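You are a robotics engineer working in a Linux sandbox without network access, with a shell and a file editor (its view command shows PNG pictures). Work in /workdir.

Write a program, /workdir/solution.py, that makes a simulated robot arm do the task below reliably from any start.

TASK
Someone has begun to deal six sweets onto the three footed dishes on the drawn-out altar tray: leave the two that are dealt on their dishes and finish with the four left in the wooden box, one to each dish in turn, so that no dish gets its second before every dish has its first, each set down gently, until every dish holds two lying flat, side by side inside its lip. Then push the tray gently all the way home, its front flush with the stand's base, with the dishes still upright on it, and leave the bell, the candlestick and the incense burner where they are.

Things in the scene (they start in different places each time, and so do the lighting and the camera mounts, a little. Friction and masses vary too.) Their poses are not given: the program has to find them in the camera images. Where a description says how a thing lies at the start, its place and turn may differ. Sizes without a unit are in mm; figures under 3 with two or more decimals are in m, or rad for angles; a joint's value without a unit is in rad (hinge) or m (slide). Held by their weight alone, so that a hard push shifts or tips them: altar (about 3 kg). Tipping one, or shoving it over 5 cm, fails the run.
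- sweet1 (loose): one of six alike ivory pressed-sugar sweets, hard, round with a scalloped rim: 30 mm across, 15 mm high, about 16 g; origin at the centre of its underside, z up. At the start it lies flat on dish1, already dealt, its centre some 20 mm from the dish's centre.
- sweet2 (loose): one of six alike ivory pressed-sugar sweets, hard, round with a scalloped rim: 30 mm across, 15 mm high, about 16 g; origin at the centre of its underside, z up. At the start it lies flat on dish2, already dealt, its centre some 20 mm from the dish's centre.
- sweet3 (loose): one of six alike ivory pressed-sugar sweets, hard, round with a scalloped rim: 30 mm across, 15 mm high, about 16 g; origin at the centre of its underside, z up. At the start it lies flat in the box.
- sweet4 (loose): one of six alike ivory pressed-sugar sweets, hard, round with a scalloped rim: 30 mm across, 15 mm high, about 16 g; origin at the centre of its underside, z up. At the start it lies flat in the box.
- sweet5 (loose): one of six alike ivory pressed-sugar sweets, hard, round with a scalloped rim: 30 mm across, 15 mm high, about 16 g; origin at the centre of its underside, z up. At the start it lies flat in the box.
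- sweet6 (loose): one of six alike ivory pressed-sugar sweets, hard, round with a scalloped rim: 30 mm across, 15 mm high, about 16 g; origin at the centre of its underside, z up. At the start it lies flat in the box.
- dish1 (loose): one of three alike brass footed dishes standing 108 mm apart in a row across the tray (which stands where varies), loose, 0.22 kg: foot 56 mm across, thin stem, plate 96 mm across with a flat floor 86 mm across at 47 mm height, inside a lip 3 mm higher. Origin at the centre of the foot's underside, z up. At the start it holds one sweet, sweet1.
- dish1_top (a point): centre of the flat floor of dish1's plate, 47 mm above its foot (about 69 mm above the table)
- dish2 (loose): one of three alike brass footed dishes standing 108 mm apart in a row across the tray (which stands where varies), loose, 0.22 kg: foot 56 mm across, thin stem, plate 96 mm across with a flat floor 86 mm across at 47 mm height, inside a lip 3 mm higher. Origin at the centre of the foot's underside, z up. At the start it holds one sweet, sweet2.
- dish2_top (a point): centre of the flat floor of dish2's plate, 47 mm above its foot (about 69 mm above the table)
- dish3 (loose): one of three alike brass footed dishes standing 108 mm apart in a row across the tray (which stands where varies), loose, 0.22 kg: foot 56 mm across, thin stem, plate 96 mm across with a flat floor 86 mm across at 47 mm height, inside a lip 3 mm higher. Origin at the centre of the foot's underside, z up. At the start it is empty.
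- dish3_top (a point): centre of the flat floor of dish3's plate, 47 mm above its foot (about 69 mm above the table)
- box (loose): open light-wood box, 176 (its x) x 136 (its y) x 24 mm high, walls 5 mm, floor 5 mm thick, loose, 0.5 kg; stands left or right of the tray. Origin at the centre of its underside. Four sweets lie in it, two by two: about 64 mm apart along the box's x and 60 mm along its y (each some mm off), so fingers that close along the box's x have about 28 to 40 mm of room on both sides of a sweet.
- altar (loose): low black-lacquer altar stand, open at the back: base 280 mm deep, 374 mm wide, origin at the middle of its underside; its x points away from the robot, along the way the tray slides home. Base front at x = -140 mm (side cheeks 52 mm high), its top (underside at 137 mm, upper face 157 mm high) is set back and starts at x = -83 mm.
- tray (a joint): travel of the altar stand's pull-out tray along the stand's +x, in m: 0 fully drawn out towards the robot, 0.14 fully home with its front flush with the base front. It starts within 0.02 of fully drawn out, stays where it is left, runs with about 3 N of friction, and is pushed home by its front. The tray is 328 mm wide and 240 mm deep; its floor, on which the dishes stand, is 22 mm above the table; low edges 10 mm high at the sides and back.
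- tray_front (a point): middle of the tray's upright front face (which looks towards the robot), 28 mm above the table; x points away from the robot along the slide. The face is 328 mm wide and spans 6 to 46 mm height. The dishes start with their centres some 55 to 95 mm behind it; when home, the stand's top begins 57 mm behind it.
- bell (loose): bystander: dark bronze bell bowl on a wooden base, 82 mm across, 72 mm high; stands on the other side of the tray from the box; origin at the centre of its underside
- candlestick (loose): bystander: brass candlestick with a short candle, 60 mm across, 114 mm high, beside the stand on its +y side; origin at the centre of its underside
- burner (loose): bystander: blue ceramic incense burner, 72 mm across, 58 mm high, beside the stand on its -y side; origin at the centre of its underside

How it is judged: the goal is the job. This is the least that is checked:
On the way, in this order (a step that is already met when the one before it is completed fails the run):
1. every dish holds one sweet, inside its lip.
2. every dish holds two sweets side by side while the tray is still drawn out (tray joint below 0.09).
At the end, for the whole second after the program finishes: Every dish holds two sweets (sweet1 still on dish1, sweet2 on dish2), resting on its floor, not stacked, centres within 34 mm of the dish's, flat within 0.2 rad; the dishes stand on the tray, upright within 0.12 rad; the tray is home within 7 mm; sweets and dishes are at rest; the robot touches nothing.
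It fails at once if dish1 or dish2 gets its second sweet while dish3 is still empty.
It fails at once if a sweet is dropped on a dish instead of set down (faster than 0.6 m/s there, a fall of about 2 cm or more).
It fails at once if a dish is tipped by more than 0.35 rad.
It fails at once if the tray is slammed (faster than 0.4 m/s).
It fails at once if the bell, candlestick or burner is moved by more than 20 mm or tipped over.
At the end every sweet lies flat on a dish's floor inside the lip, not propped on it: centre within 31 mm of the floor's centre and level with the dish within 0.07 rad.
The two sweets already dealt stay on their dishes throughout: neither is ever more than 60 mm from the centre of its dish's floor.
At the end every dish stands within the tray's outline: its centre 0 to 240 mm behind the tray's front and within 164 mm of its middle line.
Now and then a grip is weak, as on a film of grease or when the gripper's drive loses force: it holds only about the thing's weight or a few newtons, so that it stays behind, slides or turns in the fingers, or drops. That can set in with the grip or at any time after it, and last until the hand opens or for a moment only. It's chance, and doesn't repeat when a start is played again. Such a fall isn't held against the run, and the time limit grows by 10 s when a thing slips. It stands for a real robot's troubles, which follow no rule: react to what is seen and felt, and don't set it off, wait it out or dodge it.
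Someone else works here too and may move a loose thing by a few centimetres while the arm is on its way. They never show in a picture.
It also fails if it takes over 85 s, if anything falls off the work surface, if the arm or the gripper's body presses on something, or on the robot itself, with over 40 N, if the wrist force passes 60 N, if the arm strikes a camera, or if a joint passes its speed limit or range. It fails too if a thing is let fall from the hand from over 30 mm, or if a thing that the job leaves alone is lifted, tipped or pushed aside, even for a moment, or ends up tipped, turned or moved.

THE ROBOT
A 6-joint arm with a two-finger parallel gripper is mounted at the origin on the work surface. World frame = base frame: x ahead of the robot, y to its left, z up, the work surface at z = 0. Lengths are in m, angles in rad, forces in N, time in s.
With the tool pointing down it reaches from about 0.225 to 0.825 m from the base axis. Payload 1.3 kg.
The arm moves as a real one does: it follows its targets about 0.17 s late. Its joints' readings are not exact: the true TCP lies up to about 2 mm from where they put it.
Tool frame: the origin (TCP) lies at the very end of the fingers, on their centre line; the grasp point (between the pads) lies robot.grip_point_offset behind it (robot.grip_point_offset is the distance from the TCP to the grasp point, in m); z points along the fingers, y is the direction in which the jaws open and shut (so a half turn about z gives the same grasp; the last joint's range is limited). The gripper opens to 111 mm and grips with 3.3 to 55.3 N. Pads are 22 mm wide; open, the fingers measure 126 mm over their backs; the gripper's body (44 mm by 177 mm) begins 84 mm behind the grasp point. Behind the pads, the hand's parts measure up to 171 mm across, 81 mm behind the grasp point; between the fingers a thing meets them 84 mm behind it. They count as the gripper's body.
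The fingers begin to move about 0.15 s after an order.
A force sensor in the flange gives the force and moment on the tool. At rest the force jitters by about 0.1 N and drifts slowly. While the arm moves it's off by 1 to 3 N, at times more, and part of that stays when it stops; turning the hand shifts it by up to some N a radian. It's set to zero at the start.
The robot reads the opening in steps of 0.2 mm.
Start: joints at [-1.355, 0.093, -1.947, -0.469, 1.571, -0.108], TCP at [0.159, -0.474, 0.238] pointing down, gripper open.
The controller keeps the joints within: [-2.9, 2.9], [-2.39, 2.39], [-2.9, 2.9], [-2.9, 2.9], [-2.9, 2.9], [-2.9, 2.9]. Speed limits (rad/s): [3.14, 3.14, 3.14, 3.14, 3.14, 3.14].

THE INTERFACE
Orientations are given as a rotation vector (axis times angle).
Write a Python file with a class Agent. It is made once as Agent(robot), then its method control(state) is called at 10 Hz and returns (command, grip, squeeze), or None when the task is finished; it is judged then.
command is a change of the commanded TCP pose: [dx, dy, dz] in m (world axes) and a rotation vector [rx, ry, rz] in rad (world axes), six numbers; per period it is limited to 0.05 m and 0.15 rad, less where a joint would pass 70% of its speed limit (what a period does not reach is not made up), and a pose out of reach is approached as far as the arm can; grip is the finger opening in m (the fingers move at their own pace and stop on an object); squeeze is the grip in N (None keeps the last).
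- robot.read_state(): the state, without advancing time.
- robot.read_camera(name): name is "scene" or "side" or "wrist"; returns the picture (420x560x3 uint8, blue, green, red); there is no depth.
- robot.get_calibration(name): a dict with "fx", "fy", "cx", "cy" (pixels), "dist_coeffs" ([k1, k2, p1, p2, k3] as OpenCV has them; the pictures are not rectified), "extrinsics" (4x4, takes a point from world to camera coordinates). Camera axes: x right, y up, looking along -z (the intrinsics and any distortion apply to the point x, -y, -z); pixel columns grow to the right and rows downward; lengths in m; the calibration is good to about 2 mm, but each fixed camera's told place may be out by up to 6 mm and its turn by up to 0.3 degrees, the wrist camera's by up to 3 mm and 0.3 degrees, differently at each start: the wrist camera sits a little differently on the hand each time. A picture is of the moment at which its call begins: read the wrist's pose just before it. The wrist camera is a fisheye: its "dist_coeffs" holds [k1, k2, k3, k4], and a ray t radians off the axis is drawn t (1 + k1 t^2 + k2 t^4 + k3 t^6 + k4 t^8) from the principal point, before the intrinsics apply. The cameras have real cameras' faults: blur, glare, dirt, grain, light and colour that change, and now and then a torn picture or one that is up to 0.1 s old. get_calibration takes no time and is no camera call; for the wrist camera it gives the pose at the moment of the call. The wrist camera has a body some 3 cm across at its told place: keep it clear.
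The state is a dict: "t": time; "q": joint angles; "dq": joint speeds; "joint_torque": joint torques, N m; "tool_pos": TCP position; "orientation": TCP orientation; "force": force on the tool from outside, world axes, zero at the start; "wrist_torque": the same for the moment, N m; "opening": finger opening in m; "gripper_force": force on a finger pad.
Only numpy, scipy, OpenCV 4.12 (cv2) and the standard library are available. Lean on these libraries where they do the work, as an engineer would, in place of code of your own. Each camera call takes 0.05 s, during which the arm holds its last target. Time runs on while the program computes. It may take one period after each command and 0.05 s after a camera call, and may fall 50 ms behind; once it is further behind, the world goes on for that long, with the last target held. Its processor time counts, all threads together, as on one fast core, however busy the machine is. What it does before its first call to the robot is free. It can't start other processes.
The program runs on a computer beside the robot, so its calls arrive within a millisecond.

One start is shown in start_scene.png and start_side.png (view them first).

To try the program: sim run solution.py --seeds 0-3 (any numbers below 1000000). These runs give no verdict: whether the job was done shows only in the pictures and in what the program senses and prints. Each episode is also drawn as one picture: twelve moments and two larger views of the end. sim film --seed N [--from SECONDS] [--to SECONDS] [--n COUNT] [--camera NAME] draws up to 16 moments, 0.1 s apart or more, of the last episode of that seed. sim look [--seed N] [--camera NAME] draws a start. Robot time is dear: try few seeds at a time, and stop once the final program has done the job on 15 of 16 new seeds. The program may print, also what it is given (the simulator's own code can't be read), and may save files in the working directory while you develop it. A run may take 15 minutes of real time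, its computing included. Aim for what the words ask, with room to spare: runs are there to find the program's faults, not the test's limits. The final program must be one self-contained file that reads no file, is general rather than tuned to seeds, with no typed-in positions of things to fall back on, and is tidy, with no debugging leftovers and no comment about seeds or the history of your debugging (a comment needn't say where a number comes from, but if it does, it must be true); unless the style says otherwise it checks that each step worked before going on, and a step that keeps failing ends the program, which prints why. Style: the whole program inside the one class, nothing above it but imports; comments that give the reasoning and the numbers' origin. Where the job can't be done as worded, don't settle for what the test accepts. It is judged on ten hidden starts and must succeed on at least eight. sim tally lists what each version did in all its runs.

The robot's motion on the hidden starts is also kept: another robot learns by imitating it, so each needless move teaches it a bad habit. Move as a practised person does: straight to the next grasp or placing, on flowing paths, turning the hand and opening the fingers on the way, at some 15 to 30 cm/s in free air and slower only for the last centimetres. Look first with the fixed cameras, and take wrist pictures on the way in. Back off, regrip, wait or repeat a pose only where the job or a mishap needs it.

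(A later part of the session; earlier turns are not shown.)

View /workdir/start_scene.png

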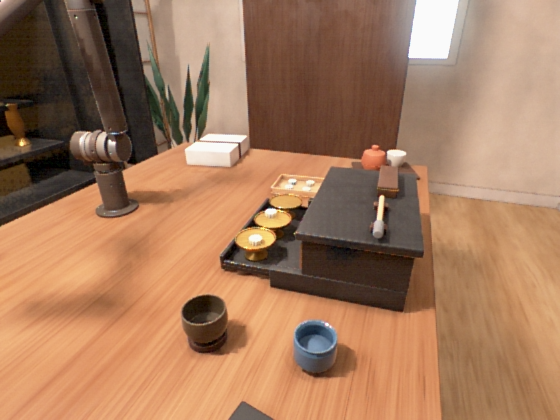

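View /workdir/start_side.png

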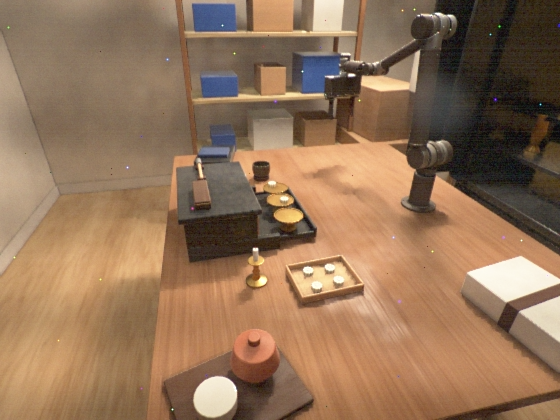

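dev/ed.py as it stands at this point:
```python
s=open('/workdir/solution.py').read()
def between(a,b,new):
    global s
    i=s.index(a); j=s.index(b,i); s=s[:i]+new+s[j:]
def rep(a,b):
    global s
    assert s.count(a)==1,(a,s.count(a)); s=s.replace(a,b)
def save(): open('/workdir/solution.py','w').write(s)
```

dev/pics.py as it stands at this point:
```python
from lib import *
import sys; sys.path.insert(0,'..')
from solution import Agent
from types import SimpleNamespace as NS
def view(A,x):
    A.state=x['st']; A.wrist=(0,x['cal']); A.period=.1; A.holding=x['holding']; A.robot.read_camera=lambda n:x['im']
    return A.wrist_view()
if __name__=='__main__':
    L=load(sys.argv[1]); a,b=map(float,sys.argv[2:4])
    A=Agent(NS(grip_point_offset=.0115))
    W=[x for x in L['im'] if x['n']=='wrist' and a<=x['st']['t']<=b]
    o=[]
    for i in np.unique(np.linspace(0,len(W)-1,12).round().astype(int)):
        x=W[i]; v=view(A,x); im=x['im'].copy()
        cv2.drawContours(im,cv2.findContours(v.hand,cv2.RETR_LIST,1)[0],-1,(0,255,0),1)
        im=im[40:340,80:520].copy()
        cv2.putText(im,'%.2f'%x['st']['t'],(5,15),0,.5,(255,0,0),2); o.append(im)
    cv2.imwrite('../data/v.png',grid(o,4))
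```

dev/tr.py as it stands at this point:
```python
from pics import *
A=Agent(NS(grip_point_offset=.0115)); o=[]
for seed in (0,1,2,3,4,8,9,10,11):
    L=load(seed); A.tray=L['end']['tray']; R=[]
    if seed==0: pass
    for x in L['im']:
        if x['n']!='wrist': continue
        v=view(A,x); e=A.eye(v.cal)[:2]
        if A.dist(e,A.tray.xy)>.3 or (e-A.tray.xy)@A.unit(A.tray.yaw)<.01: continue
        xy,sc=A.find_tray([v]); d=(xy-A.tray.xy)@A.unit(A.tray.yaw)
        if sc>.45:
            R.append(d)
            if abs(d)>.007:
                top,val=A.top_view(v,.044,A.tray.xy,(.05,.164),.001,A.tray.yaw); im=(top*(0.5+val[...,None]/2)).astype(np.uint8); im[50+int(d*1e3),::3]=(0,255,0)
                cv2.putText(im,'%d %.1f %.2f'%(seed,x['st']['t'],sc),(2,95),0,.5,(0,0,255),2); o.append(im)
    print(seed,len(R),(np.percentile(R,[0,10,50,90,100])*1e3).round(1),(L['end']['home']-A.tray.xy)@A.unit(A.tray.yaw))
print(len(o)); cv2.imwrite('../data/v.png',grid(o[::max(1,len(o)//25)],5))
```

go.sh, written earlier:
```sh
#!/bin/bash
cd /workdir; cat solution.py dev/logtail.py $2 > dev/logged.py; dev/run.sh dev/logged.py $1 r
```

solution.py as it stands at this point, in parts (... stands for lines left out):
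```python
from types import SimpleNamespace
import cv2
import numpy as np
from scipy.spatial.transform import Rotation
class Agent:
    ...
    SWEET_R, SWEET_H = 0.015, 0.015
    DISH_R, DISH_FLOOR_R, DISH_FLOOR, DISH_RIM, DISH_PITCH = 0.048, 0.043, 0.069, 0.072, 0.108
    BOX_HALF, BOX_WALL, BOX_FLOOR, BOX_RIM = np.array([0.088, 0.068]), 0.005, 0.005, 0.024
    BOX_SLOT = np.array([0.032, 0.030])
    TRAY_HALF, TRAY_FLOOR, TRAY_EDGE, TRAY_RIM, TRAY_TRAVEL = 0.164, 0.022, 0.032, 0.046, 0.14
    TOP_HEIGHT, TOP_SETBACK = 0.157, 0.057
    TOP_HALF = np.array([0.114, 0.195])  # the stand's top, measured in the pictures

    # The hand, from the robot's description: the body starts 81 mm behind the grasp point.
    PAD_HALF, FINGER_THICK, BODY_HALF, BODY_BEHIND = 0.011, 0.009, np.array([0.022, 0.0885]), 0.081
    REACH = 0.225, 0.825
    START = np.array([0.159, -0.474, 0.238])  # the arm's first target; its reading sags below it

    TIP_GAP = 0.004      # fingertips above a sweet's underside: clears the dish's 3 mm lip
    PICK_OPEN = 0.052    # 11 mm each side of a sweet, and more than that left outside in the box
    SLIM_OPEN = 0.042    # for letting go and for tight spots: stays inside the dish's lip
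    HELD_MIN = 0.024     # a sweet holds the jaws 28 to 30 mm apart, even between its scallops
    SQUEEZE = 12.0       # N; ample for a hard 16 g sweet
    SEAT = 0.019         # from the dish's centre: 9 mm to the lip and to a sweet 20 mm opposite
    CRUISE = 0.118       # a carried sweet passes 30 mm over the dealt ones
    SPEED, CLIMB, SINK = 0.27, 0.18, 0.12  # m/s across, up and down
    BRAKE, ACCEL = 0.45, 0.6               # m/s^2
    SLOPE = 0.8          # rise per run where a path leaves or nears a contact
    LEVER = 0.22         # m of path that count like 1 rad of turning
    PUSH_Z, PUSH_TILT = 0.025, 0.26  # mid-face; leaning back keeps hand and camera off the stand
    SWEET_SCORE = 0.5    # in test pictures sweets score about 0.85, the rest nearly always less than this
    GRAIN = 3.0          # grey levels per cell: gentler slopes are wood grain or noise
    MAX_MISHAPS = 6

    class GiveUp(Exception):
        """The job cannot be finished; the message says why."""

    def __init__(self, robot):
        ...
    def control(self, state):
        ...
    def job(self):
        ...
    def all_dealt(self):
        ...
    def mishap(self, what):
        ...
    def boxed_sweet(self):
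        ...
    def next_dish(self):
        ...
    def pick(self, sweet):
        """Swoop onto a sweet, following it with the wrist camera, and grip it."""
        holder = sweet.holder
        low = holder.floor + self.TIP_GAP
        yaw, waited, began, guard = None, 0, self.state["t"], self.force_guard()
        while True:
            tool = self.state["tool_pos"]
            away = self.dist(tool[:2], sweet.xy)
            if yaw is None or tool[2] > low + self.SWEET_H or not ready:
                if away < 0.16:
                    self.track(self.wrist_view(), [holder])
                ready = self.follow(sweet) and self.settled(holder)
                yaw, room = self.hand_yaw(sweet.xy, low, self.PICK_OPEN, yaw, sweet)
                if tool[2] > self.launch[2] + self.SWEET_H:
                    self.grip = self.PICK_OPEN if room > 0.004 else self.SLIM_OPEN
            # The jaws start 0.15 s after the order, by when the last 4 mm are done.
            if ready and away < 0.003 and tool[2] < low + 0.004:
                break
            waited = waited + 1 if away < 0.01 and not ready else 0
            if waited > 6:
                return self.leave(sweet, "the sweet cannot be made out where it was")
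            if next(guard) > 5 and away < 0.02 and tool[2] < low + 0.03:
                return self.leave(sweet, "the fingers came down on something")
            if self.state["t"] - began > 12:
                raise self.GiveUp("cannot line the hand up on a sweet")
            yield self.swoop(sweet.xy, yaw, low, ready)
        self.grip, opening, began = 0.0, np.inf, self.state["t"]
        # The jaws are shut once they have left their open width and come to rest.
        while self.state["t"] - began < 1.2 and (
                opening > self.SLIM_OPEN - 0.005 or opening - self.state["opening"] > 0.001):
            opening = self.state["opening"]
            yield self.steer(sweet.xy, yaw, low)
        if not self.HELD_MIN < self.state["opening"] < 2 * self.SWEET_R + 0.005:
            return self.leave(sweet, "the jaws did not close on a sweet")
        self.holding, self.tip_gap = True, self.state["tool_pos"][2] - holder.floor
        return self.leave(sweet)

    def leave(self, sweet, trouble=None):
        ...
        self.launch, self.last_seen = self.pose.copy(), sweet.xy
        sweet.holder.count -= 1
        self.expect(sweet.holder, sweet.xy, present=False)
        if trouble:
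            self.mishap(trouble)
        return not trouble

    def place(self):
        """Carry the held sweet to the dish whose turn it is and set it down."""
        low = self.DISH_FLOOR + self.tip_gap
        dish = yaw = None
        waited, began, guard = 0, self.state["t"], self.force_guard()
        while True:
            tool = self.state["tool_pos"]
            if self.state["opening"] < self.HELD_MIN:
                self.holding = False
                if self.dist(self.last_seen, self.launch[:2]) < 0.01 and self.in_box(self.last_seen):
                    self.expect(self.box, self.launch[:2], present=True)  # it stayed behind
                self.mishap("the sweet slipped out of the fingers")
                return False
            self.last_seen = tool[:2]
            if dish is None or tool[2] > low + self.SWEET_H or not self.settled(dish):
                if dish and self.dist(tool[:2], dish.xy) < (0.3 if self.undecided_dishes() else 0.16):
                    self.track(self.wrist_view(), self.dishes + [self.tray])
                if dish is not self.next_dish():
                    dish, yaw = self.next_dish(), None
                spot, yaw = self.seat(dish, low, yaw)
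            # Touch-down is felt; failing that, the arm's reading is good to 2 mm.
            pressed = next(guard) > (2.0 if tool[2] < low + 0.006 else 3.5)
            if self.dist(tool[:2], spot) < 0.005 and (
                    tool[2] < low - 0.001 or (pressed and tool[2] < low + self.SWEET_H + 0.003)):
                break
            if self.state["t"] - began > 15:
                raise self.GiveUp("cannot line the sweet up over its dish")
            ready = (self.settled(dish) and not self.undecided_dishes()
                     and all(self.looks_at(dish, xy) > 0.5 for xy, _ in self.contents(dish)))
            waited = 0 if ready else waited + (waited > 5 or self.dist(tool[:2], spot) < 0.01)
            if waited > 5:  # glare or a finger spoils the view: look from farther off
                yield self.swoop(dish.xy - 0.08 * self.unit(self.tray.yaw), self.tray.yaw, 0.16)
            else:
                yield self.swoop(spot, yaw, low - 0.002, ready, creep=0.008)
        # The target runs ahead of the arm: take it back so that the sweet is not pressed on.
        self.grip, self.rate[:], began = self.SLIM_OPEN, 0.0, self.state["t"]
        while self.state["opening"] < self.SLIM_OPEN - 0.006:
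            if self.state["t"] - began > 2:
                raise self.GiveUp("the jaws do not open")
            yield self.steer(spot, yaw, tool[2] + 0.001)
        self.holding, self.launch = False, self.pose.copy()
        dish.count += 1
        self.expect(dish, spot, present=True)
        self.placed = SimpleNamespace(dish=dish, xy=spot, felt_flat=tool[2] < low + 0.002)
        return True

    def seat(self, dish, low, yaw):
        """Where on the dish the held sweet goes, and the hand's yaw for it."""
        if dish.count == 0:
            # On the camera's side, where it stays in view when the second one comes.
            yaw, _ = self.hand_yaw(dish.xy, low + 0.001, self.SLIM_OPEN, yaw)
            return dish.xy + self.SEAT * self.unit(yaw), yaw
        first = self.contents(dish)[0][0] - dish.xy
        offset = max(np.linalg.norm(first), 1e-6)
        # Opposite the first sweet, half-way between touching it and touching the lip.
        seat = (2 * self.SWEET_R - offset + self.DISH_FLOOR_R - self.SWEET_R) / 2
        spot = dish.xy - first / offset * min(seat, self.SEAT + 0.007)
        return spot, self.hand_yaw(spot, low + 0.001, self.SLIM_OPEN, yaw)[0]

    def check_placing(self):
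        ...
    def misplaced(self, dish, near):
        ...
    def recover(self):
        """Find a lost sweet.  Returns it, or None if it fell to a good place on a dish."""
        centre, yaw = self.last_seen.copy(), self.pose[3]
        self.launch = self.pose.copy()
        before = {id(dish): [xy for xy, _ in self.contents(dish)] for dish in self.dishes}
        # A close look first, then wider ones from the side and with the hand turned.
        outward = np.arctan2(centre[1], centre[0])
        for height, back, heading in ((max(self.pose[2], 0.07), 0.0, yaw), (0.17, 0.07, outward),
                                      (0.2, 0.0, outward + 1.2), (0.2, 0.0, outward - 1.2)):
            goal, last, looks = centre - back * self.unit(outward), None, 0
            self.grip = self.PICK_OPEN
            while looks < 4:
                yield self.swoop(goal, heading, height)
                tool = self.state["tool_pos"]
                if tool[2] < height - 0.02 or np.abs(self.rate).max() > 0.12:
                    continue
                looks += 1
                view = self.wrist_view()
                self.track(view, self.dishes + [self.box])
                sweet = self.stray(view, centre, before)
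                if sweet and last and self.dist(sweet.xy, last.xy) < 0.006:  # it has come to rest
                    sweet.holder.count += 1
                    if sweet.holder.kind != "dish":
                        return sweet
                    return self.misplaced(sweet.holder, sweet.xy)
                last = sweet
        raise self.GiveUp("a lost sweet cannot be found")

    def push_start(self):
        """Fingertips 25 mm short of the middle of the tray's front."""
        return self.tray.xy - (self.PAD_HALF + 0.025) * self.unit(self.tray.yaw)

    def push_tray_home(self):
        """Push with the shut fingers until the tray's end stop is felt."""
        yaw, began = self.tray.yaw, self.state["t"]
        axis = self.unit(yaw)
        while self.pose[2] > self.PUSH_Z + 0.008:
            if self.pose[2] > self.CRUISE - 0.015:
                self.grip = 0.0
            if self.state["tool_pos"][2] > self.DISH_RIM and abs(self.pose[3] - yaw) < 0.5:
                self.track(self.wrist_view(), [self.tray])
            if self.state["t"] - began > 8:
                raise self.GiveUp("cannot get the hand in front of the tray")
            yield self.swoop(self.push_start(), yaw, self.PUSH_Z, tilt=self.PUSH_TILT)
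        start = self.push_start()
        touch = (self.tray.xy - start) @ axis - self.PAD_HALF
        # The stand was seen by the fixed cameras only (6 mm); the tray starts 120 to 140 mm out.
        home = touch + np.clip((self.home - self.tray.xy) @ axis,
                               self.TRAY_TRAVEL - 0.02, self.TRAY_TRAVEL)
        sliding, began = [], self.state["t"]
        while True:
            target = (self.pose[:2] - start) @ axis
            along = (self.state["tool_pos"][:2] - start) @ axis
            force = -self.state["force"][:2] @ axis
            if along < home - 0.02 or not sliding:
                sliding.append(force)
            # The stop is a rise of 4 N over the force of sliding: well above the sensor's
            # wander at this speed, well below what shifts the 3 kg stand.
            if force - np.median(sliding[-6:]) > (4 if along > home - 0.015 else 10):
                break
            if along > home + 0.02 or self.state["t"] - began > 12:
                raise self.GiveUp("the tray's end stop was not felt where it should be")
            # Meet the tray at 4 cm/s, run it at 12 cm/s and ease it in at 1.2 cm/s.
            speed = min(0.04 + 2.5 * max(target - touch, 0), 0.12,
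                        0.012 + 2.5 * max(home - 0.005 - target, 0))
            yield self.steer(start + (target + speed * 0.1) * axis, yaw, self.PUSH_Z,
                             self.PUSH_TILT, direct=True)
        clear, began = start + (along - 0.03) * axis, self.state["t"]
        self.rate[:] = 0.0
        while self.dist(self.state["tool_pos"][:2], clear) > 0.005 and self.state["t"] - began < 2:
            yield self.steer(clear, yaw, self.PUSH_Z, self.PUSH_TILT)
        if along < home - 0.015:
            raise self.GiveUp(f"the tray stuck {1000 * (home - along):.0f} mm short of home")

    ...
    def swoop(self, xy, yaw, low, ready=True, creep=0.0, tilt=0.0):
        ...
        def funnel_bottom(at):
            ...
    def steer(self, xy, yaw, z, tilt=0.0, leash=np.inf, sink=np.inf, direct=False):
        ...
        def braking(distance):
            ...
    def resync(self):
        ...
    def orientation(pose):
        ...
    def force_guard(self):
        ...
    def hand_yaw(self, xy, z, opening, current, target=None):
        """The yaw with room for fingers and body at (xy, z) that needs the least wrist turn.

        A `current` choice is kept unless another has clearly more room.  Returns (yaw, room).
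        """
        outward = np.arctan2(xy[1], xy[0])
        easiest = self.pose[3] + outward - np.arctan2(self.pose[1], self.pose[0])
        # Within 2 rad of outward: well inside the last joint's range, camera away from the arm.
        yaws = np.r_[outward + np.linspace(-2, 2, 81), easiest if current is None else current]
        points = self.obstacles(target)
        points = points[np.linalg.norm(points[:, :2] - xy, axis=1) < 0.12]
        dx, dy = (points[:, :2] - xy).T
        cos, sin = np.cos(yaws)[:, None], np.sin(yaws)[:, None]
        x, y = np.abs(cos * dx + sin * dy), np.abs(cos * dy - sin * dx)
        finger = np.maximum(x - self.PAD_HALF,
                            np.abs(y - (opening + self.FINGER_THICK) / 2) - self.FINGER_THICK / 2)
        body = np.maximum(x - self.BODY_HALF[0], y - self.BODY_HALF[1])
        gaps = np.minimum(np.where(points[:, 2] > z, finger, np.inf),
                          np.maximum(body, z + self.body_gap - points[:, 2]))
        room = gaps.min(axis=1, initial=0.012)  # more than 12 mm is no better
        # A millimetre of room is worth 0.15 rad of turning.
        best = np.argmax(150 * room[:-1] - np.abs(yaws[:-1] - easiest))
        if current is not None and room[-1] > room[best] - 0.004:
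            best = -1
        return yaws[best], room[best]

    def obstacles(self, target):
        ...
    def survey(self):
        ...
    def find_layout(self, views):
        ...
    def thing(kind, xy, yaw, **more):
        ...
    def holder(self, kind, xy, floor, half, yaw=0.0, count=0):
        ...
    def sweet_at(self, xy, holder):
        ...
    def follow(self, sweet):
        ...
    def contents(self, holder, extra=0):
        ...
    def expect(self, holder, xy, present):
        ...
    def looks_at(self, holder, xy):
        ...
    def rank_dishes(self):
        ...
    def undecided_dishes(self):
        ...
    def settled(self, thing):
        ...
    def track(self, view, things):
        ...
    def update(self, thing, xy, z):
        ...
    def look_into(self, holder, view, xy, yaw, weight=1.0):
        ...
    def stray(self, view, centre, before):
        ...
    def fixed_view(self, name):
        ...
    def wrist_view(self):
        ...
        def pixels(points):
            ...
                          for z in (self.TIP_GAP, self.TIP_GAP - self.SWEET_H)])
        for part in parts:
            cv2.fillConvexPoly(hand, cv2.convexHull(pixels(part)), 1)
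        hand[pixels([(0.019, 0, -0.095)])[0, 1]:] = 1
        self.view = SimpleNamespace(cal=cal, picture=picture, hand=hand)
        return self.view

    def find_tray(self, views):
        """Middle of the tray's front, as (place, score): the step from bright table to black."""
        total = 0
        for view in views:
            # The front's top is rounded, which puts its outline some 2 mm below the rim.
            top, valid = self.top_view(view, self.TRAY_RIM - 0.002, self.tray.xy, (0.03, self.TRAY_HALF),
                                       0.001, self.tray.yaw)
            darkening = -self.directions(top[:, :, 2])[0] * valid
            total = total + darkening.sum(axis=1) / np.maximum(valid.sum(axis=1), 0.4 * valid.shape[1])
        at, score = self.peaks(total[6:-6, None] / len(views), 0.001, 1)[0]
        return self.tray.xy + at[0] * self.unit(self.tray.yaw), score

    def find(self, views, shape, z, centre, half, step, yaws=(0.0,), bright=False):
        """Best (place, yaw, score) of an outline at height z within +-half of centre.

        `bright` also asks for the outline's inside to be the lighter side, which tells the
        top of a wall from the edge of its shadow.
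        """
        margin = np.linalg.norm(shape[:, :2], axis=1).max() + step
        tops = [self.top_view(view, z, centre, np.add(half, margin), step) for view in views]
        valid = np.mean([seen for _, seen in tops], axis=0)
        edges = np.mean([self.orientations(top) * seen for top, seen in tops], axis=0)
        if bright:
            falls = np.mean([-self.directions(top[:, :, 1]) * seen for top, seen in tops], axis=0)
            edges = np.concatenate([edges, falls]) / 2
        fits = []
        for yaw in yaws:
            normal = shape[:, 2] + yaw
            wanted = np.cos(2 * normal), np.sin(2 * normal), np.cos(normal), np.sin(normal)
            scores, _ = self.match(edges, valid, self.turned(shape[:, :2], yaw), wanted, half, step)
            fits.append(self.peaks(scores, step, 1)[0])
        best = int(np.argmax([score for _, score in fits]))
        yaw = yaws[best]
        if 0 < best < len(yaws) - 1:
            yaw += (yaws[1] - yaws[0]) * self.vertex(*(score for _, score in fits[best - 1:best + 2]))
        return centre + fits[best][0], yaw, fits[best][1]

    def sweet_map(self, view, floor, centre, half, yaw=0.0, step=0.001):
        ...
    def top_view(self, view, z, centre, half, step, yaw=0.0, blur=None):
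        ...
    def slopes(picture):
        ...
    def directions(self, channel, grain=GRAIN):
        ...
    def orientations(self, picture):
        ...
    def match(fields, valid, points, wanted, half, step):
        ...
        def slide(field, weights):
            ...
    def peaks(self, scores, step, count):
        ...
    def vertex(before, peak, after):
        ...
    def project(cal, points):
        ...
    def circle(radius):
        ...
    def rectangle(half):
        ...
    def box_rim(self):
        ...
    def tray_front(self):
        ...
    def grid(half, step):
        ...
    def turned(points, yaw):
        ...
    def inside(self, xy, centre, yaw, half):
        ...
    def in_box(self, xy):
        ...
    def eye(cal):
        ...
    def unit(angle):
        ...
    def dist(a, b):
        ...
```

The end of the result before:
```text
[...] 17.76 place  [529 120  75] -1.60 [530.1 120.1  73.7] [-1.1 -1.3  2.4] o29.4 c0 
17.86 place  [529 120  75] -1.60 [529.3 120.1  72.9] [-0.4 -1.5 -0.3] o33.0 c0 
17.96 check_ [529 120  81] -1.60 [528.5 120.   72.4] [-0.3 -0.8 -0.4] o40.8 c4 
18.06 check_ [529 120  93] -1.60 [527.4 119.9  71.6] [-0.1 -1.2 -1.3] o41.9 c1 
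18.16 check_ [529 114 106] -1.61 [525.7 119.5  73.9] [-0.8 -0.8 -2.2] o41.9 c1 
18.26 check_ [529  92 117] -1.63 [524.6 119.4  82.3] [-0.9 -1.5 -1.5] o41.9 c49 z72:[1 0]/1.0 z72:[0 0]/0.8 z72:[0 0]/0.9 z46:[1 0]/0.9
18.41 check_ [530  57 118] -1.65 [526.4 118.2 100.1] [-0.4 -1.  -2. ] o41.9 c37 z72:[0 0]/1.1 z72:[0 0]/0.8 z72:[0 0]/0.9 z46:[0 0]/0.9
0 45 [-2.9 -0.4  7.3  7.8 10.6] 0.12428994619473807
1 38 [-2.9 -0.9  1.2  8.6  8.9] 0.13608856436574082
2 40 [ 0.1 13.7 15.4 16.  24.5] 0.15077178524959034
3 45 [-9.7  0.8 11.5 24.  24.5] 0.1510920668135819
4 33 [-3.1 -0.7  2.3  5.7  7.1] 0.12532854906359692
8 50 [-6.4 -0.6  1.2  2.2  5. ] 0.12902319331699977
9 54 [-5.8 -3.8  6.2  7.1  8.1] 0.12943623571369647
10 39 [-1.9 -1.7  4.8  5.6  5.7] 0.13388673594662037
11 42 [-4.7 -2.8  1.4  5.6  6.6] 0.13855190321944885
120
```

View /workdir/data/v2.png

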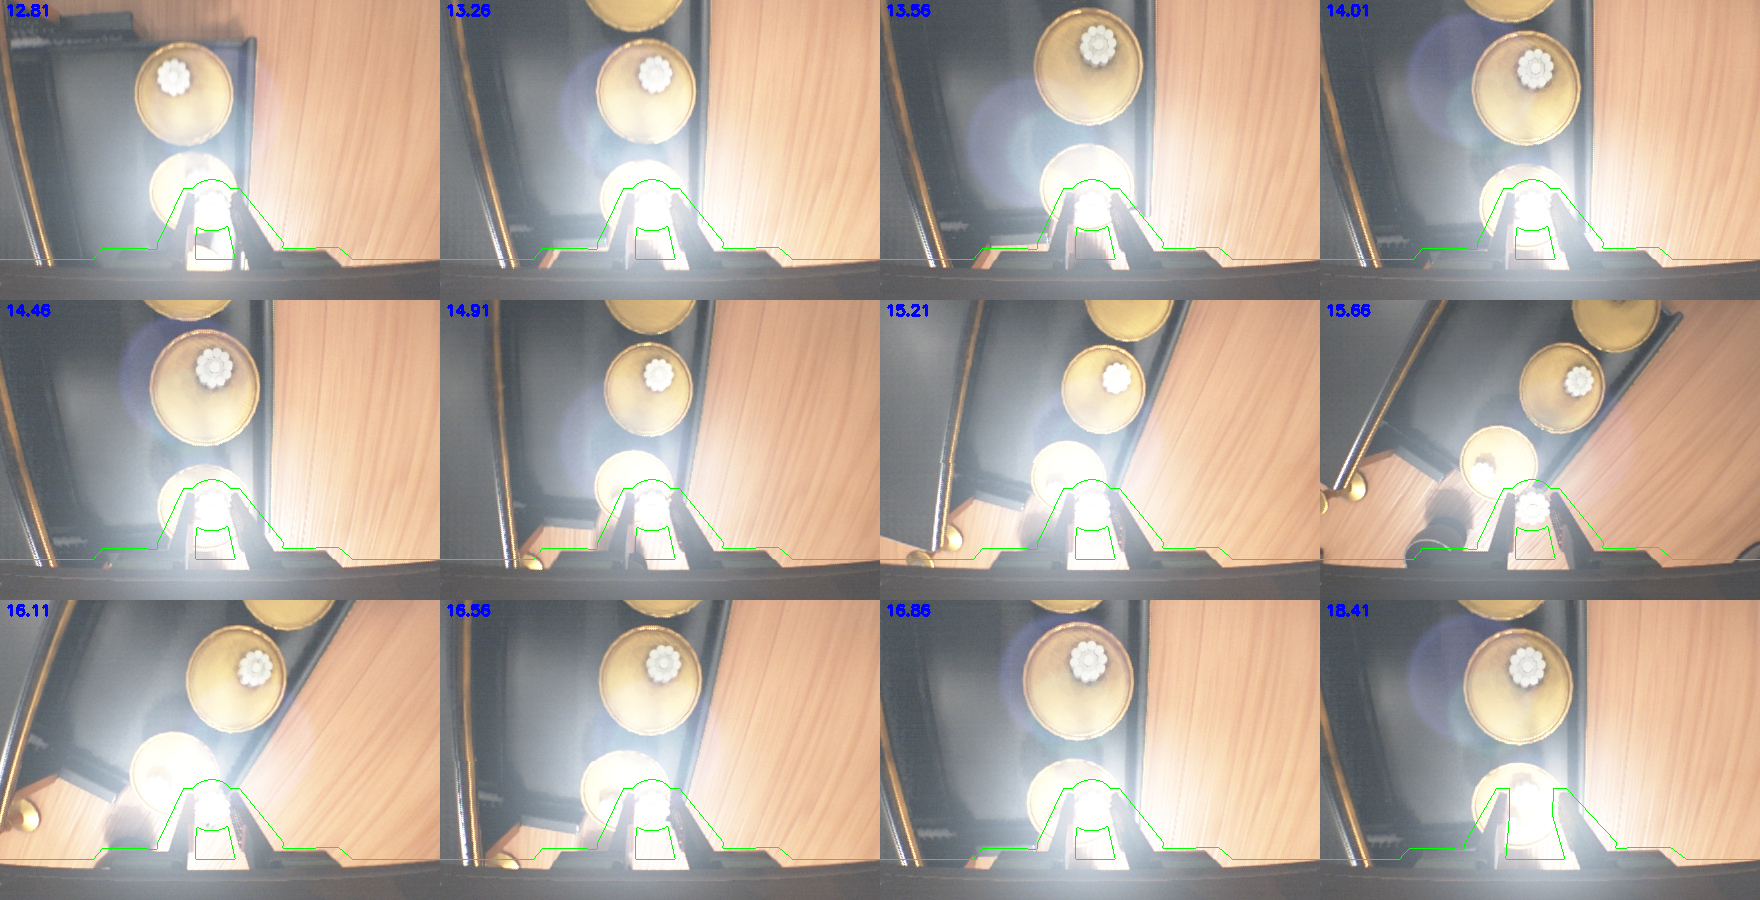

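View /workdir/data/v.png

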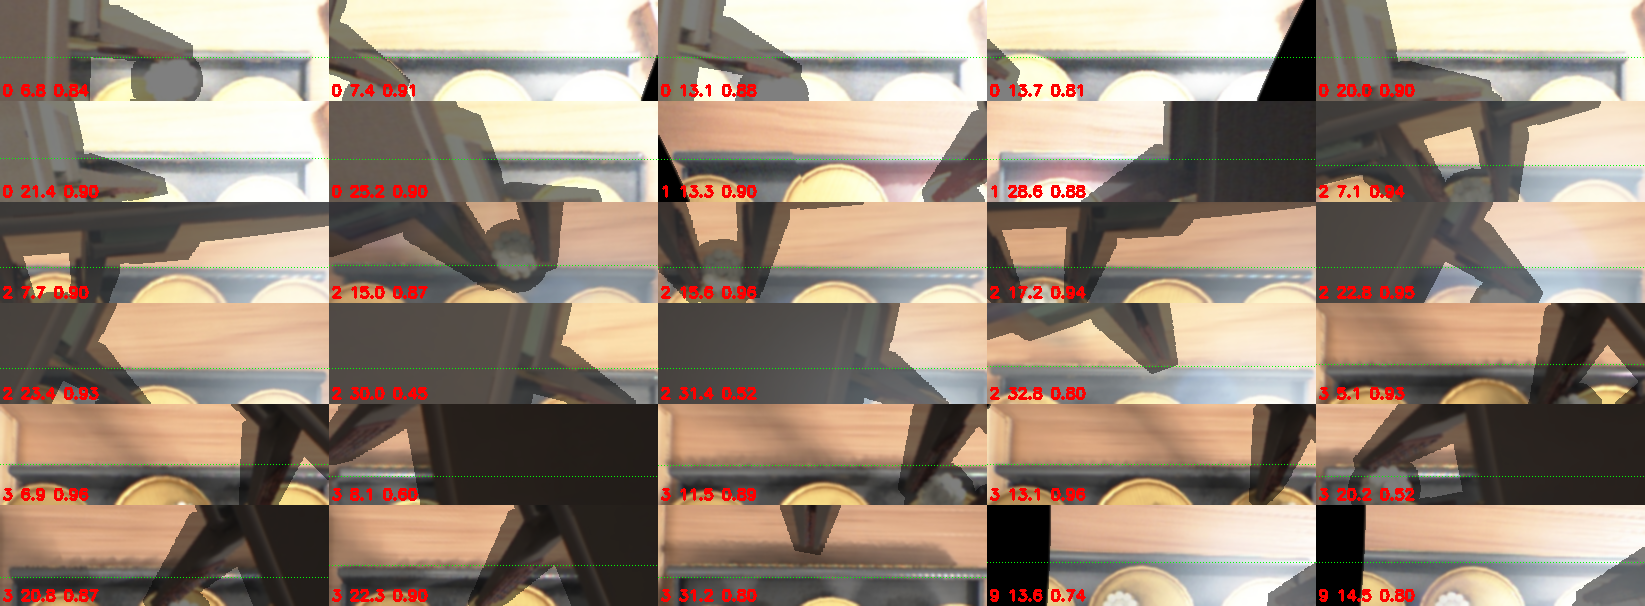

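```bash
cd /workdir/dev; python3 - <<'E'
from ed import *
between("    def find_tray(","    def find(self",'''    def find_tray(self, views):
        """Middle of the tray's front, as (place, score): the step from red wood to black lacquer.

        Taking most of the blue from the red weakens the tray's shadow and the shine on its rim.
        """
        fall = 0
        for view in views:
            # The front's top is rounded, which puts its outline some 2 mm below the rim.
            top, valid = self.top_view(view, self.TRAY_RIM - 0.002, self.tray.xy, (0.04, self.TRAY_HALF),
                                       0.001, self.tray.yaw, blur=0.002)
            slope = self.slopes(top[:, :, 2] - 0.7 * top[:, :, 0])[0] * valid
            fall = fall - slope.sum(axis=1) / np.maximum(valid.sum(axis=1), 0.5 * valid.shape[1])
        at, steepest = self.peaks(fall[:, None] / len(views), 0.001, 1)[0]
        return self.tray.xy + at[0] * self.unit(self.tray.yaw), steepest / (steepest + self.GRAIN)

''')
save()
E
cat > tr.py <<'E'
from pics import *
for seed in (0,1,2,3,4,8,9,10,11):
    A=Agent(NS(grip_point_offset=.0115)); L=load(seed); R=[]
    A.find_layout([NS(cal=x['cal'],picture=x['im'],hand=np.zeros((420,560),np.uint8)) for x in L['im'][:2]]); ax=A.unit(A.tray.yaw)
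    err=[min(A.dist(p-d.xy,q-e.xy) for q,_ in A.contents(e)) for d,e in zip(A.dishes,L['end']['dishes']) for p,_ in A.contents(d)]
    for x in L['im']:
        if x['n']!='wrist': continue
        v=view(A,x); e=A.eye(v.cal)[:2]
        if A.dist(e,A.tray.xy)>.3 or (e-A.tray.xy)@ax<.01: continue
        xy,sc=A.find_tray([v]); d=(xy-A.tray.xy)@ax
        if sc>.45: R.append((d,sc))
    P=[x['st'] for x in L['st'] if x['ph'].startswith('push') and x['st']['tool_pos'][2]<.03]
    al=np.array([(p['tool_pos'][:2]-A.tray.xy)@ax+.011 for p in P]); f=np.array([-p['force'][:2]@ax for p in P]); i=np.argmax(f>f[1]+1.8)
    R=np.array(R)
    print(seed,len(R),(np.percentile(R[:,0],[0,10,50,90,100])*1e3).round(1),'sc',np.percentile(R[:,1],[10,50]).round(2),'touch %.1f..%.1f'%(al[i-1]*1e3,al[i]*1e3),'stop %.1f home %.1f'%(al.max()*1e3,(A.home-A.tray.xy)@ax*1e3),'Fmax %.1f'%(f.max()-f[1]),'sweet err',np.round(err,4)*1e3)
E
python3 tr.py
```

```text
0 45 [-5.7 -0.2  1.6  9.   9.4] sc [0.58 0.64] touch -2.5..0.4 stop 123.4 home 125.2 Fmax 10.7 sweet err [2.7 1. ]
1 39 [-4.1 -2.6 -1.1  0.3  0.9] sc [0.56 0.75] touch -4.1..-1.5 stop 130.8 home 135.2 Fmax 12.9 sweet err [1.4 0.5]
2 38 [-13.7 -11.9 -10.4  -9.7  -6.9] sc [0.64 0.74] touch -16.1..-10.4 stop 117.2 home 124.8 Fmax 9.3 sweet err [1.9 1.2]
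3 44 [-3.1 -0.   1.4  2.7 11.8] sc [0.56 0.68] touch -1.2..3.5 stop 138.8 home 140.3 Fmax 14.3 sweet err [1.  3.6]
4 36 [-3.6 -2.6 -1.7 -0.9  0. ] sc [0.57 0.78] touch -7.1..-4.6 stop 122.9 home 124.6 Fmax 14.0 sweet err [3.1 2.9]
8 51 [-13.6 -12.6 -11.3 -10.5 -10.2] sc [0.6 0.7] touch -16.2..-12.4 stop 110.6 home 116.0 Fmax 14.7 sweet err [2.5 2.3]
9 54 [-4.6 -4.3 -3.3 -2.6 -2.1] sc [0.59 0.7 ] touch -2.9..-0.3 stop 124.6 home 130.0 Fmax 10.2 sweet err [1.7 2. ]
10 47 [-7.7 -3.3 -2.7 -2.3 -0.5] sc [0.58 0.79] touch -4.4..-1.4 stop 128.8 home 132.8 Fmax 14.2 sweet err [1.3 2.4]
11 51 [-1.   0.3  1.4  2.8  6.9] sc [0.6  0.75] touch 0.2..2.8 stop 139.4 home 142.4 Fmax 15.3 sweet err [2.4 0.3]
```

```bash
cd /workdir/dev; cat > hd.py <<'E'
from pics import *
from scipy.spatial.transform import Rotation as Rot
o=[]
for seed in (0,1,3,4,8,9):
    A=Agent(NS(grip_point_offset=.0115)); L=load(seed); R=[]; last=0; T=L['st']
    pl=[(T[i]['st']['t'],T[i]['pose']) for i in range(1,len(T)) if T[i]['ph']=='check_placing' and T[i-1]['ph']=='place']
    fin=[p for d in L['end']['dishes'] for p,_ in A.contents(d)]
    for t,p in pl:
        R=[]
        for x in L['im']:
            if x['n']=='wrist' and x['holding'] and t-3.5<x['st']['t']<t:
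                v=view(A,{**x,'holding':False}); M=Rot.from_rotvec(x['st']['orientation']).as_matrix(); yaw=np.arctan2(M[1,0],M[0,0])
                c=x['st']['tool_pos']-M[:,2]*.010
                sc,vis=A.sweet_map(v,c[2]-.015,c[:2],(.01,.01),yaw); a,s=A.peaks(sc,.001,1)[0]; R.append(np.r_[a*1e3,s,vis[10,10]])
                top,val=A.top_view(v,c[2],c[:2],(.03,.03),.0004,yaw); im=(top*(.6+.4*val[...,None])).astype(np.uint8)
        cv2.circle(im,(75,75),36,(0,0,255)); o.append(im)
        R=np.array(R); q=min(fin,key=lambda q:A.dist(q,p[:2]))
        print(seed,'x',R[:,0].round(0),'y',np.median(R[:,1]).round(1),'sc',R[:,2].round(1),'vis %.2f'%R[0,3],'placed',(A.turned(q-p[:2],-p[3])*1e3).round(1))
cv2.imwrite('../data/v.png',grid(o,8))
E
python3 hd.py
```

View /workdir/data/v.png

```text
0 x [ 1.  2.  3. 10.  9. 10.  5.] y -0.4 sc [0.4 0.4 0.4 0.4 0.4 0.4 0.4] vis 0.35 placed [ 3.3 -1. ]
0 x [10.  2.  8. 10.  3.  7.  6.  6.] y 0.6 sc [0.4 0.4 0.4 0.3 0.4 0.4 0.4 0.4] vis 0.33 placed [ 5.  -1.1]
0 x [ 8.  1.  6. 10.  6.  6.  6.] y 1.8 sc [0.4 0.4 0.4 0.4 0.4 0.4 0.4] vis 0.36 placed [ 1.3 -1. ]
0 x [1. 1. 7. 8. 1. 1. 1. 1.] y -1.1 sc [0.4 0.4 0.4 0.4 0.3 0.4 0.4 0.4] vis 0.29 placed [ 5.1 -0.1]
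1 x [-0. -0. -0. -1. -0. -0.] y 3.0 sc [0.7 0.7 0.7 0.5 0.4 0.4] vis 0.58 placed [0.9 3.1]
1 x [-1. -2. -1. -1. -1. -1. -0.] y 4.8 sc [0.6 0.7 0.7 0.6 0.4 0.5 0.5] vis 0.58 placed [-0.1  3.5]
1 x [-0.  0.  0.  0. -0. -0. -0. -0.] y 2.6 sc [0.7 0.7 0.7 0.7 0.7 0.7 0.7 0.7] vis 0.58 placed [0.4 3.6]
1 x [-2. -1. -1. -2. -1. -1. -1. -1.] y 2.4 sc [0.7 0.7 0.4 0.6 0.6 0.6 0.6 0.6] vis 0.58 placed [-2.1  3.7]
3 x [2. 2. 0. 1. 1. 1.] y 0.9 sc [0.3 0.5 0.4 0.5 0.6 0.5] vis 0.58 placed [2.2 1.4]
3 x [-1. -2. -1. -1. -1. -1. -0.] y -0.1 sc [0.5 0.4 0.3 0.5 0.4 0.5 0.5] vis 0.58 placed [-0.5  1.5]
3 x [-1. -1. -1. -1. -0. -0.  0.] y 0.4 sc [0.5 0.5 0.4 0.6 0.4 0.4 0.5] vis 0.58 placed [0.4 1.7]
3 x [-3. -3. -2. -3. -4. -3. -2. -3.] y -0.0 sc [0.7 0.6 0.6 0.7 0.7 0.6 0.6 0.7] vis 0.58 placed [-2.8  1.2]
4 x [ 1.  0.  0.  0. -0. -0.] y -0.2 sc [0.6 0.7 0.7 0.7 0.7 0.7] vis 0.58 placed [-0.8  2. ]
4 x [-0.  1. -0.  0.  1.  1.  1.  1.  2.] y 0.5 sc [0.5 0.6 0.5 0.6 0.6 0.6 0.6 0.6 0.6] vis 0.58 placed [1.9 1.7]
4 x [2. 1. 1. 1. 1. 1. 1.] y 0.6 sc [0.6 0.6 0.6 0.6 0.6 0.6 0.6] vis 0.58 placed [1.6 2.2]
4 x [1. 1. 1. 1. 1. 1. 2.] y -0.1 sc [0.6 0.6 0.7 0.6 0.4 0.4 0.5] vis 0.58 placed [0.6 3. ]
8 x [-1. -1. -1. -1. -0. -0.] y 1.3 sc [0.5 0.6 0.6 0.6 0.7 0.7] vis 0.58 placed [0.1 1.5]
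8 x [ 0. -0.  0. -0. -1. -0.  0.  1.] y 0.9 sc [0.6 0.5 0.5 0.6 0.4 0.5 0.5 0.5] vis 0.58 placed [0.8 1.6]
8 x [ 8. -0.  5.  9.  6.  1.  1.  0.] y 2.1 sc [0.5 0.5 0.4 0.5 0.4 0.4 0.5 0.4] vis 0.58 placed [-0.4  2. ]
8 x [1. 0. 2. 2. 6. 2. 2.] y 2.7 sc [0.5 0.6 0.5 0.5 0.5 0.5 0.6] vis 0.58 placed [0.4 2.2]
9 x [-1. 10. 10. -1. -0.  0.] y -0.8 sc [0.7 0.1 0.  0.2 0.1 0.1] vis 0.58 placed [-0.6 -0.8]
9 x [-0. -4. -1. -1. -0. -0. -0. -0. -1. -0. -0. -0. -1. -0. -8.  0. -0.] y -1.1 sc [0.4 0.1 0.5 0.  0.2 0.4 0.6 0.7 0.7 0.7 0.2 0.3 0.4 0.1 0.1 0.1 0.5] vis 0.39 placed [ 0.  -1.8]
9 x [ -5.  -1.  -1. -10.  -1.  -1.  -1.] y -0.2 sc [0.5 0.7 0.7 0.4 0.7 0.7 0.7] vis 0.58 placed [-0.8  1.5]
9 x [-2. -2. 10. -2. -2. -2. -1.] y -0.7 sc [0.7 0.7 0.2 0.3 0.3 0.6 0.2] vis 0.58 placed [-0.8  0.3]
```

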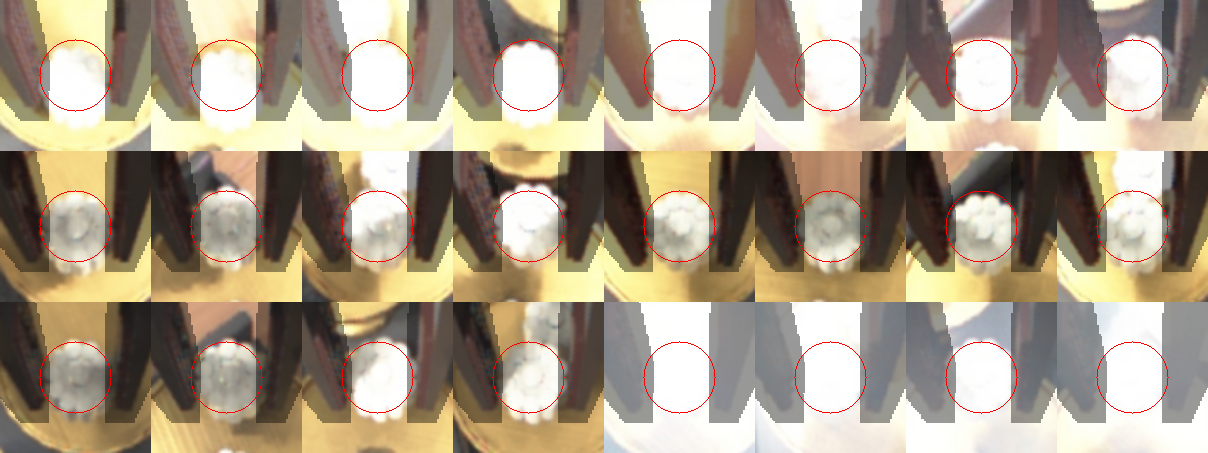

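```bash
cd /workdir/dev; python3 - <<'E'
from ed import *
between("    def place(self):","        # The target runs ahead",'''    def place(self):
        """Carry the held sweet to the dish whose turn it is and set it down."""
        low = self.DISH_FLOOR + self.tip_gap
        dish = yaw = None
        waited, pressed, wider, began, guard = 0, 0, 0.0, self.state["t"], self.force_guard()
        while True:
            tool = self.state["tool_pos"]
            if self.state["opening"] < self.HELD_MIN:
                return self.slipped()
            self.last_seen = tool[:2]
            if dish is None or tool[2] > low + self.SWEET_H or not ready:
                if dish and self.dist(tool[:2], dish.xy) < (0.3 if self.undecided_dishes() else 0.16):
                    self.track(self.wrist_view(), self.dishes + [self.tray])
                if dish is not self.next_dish():
                    dish, yaw = self.next_dish(), None
                spot, yaw = self.seat(dish, low, yaw, wider)
                ready = (self.settled(dish) and not self.undecided_dishes()
                         and all(score > 0.7 * self.SWEET_SCORE for _, score in self.contents(dish)))
            over, above = self.dist(tool[:2], spot) < 0.005, tool[2] - low
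            # Touch-down is felt; failing that, the arm's reading is good to 2 mm.  An early
            # touch must last two periods, since the force is noisy while the arm moves.
            felt = next(guard) > (2.0 if above < 0.004 else 3.0)
            pressed = pressed + 1 if felt and over and above < self.SWEET_H + 0.004 else 0
            if pressed > 1 and above > 0.012:  # a sweet slid in the fingers would be lower
                self.mishap("the sweet came down on the other one")
                wider += 0.004
                while self.state["tool_pos"][2] < self.CRUISE - 0.01 and self.state["t"] - began < 15:
                    yield self.steer(spot, yaw, self.CRUISE)
                pressed, guard = 0, self.force_guard()
                continue
            if over and (above < -0.001 or pressed > (above > 0.004)):
                break
            if self.state["t"] - began > 15:
                raise self.GiveUp("cannot line the sweet up over its dish")
            waited = 0 if ready else waited + (waited > 5 or self.dist(tool[:2], spot) < 0.01)
            if waited > 5:  # glare or a finger spoils the view: look from farther off
                yield self.swoop(dish.xy - 0.08 * self.unit(self.tray.yaw), self.tray.yaw, 0.16)
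            elif pressed:
                yield self.steer(spot, yaw, tool[2])
            else:
                yield self.swoop(spot, yaw, low - 0.002, ready, creep=0.008)
''')
rep("""    def seat(self, dish, low, yaw):
        \"\"\"Where on the dish the held sweet goes, and the hand's yaw for it.\"\"\"""",'''    def slipped(self):
        """The jaws have closed on nothing while carrying."""
        self.holding, self.rate[2] = False, max(self.rate[2], 0)
        if self.dist(self.last_seen, self.launch[:2]) < 0.01 and self.in_box(self.last_seen):
            self.expect(self.box, self.launch[:2], present=True)  # it stayed behind
        self.mishap("the sweet slipped out of the fingers")
        return False

    def seat(self, dish, low, yaw, wider):
        """Where on the dish the held sweet goes, and the hand's yaw for it."""''')
rep("min(seat, self.SEAT + 0.007)","min(seat + wider, self.DISH_FLOOR_R - self.SWEET_R - 0.002)")
rep("""                    self.grip = self.PICK_OPEN if room > 0.004 else self.SLIM_OPEN
""","""                    # In a tight spot, share the room between the inside and outside of the jaws.
                    self.grip = np.clip(self.PICK_OPEN + room - 0.011, 0.038, self.PICK_OPEN)
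""")
rep("""            if waited > 6:
                return self.leave(sweet, "the sweet cannot""","""            if ready and away < 0.01 and room < -0.009:
                raise self.GiveUp("a sweet lies where the fingers cannot get at it")
            if waited > 6:
                return self.leave(sweet, "the sweet cannot""")
rep("""        # The jaws are shut once they have left their open width and come to rest.
        while self.state["t"] - began < 1.2 and (
                opening > self.SLIM_OPEN - 0.005 or opening - self.state["opening"] > 0.001):""",
"""        # The jaws have had time to start after 0.3 s, and are shut once they come to rest.
        while self.state["t"] - began < 0.25 or opening - self.state["opening"] > 0.001:""")
rep("for height, back, heading in ((max(self.pose[2], 0.07), 0.0, yaw), (0.17, 0.07, outward),",
    "close = 0.07 if self.pose[2] < 0.07 and self.in_box(centre) else self.CRUISE + 0.02\n        for height, back, heading in ((close, 0.0, yaw), (0.17, 0.07, outward),")
rep("""        gaps = np.minimum(np.where(points[:, 2] > z, finger, np.inf),
                          np.maximum(body, z + self.body_gap - points[:, 2]))
""","""        camera = np.hypot(cos * dx + sin * dy - self.CAMERA_OUT, y) - self.CAMERA_R
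        rise = points[:, 2] - z
        gaps = np.min([np.where(rise > 0, finger, np.inf), np.maximum(body, self.body_gap - rise),
                       np.maximum(camera, self.CAMERA_UP - self.CAMERA_R - rise)], axis=0)
""")
rep("    REACH = 0.225","    CAMERA_OUT, CAMERA_UP, CAMERA_R = 0.075, 0.165, 0.025  # its calibrated place; size with margin\n    REACH = 0.225")
rep("touch = (self.tray.xy - start) @ axis - self.PAD_HALF","touch = (self.tray.xy - start) @ axis - self.PUSH_LEAD")
rep("self.tray.xy - (self.PAD_HALF + 0.025) * self.unit","self.tray.xy - (self.PUSH_LEAD + 0.022) * self.unit")
rep("Fingertips 25 mm short","Fingertips 22 mm short")
rep("    SWEET_SCORE =","    PUSH_LEAD = 0.014    # the leaning fingers were felt to meet the tray this far ahead of the TCP\n    SWEET_SCORE =")
rep("""            # wander at this speed, well below what shifts the 3 kg stand.""","""            # wander at this speed, and small against the stand's weight of 30 N.""")
rep("""        if along < home - 0.015:
""","""        if along < home - 0.015 and along - touch < self.TRAY_TRAVEL - 0.025:
""")
save()
E
cat > drop.py <<'E'

Logged = Agent
class Agent(Logged):
    # dev only: lets the sweet go in mid-carry to exercise the recovery
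    PLAN = PLANS
    def control(s, st):
        was=getattr(s,'was',False)
        if s.holding and not was: s.n=getattr(s,'n',0)+1; s.t0=st['t']
        s.was=s.holding
        r=Logged.control(s,st)
        if r and s.holding and s.n in s.PLAN and 0<=st['t']-s.t0-s.PLAN[s.n]<0.12 and getattr(s,'did',0)!=s.n:
            s.did=s.n; print('inject',st['t'],st['tool_pos']); return r[0],0.036,r[2]
        return r
E
sed "s/PLANS/{1:0.75,3:1.1,5:1.7}/" drop.py > d1.py; ./go.sh 6-7 dev/d1.py
```

```text
seed 6: stopped at 3.53 s: the program stopped with an error, or used up its computing time (3.53 s, 0.33 s of it while the program computed)
  peaks (forces smoothed over 0.04 s; joint_speed as a share of its limit): {'wrist_N': 1.9, 'joint_speed': 0.2}
  printed:
    Traceback (most recent call last):
      File "/workdir/dev/logged.py", line 977, in control
        if r and s.holding and s.n in s.PLAN and 0<=st['t']-s.t0-s.PLAN[s.n]<0.12 and getattr(s,'did',0)!=s.n:
                               ^^^
    AttributeError: 'Agent' object has no attribute 'n'
seed 7: stopped at 5.06 s: the program stopped with an error, or used up its computing time (5.06 s, 0.26 s of it while the program computed)
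  peaks (forces smoothed over 0.04 s; joint_speed as a share of its limit): {'wrist_N': 1.9, 'joint_speed': 0.26}
  printed:
    Traceback (most recent call last):
      File "/workdir/dev/logged.py", line 977, in control
        if r and s.holding and s.n in s.PLAN and 0<=st['t']-s.t0-s.PLAN[s.n]<0.12 and getattr(s,'did',0)!=s.n:
                               ^^^
    AttributeError: 'Agent' object has no attribute 'n'
seed 6 drawn, picture: /workdir/pics/film_40_6.png
seed 7 drawn, picture: /workdir/pics/film_40_7.png
2 run
```

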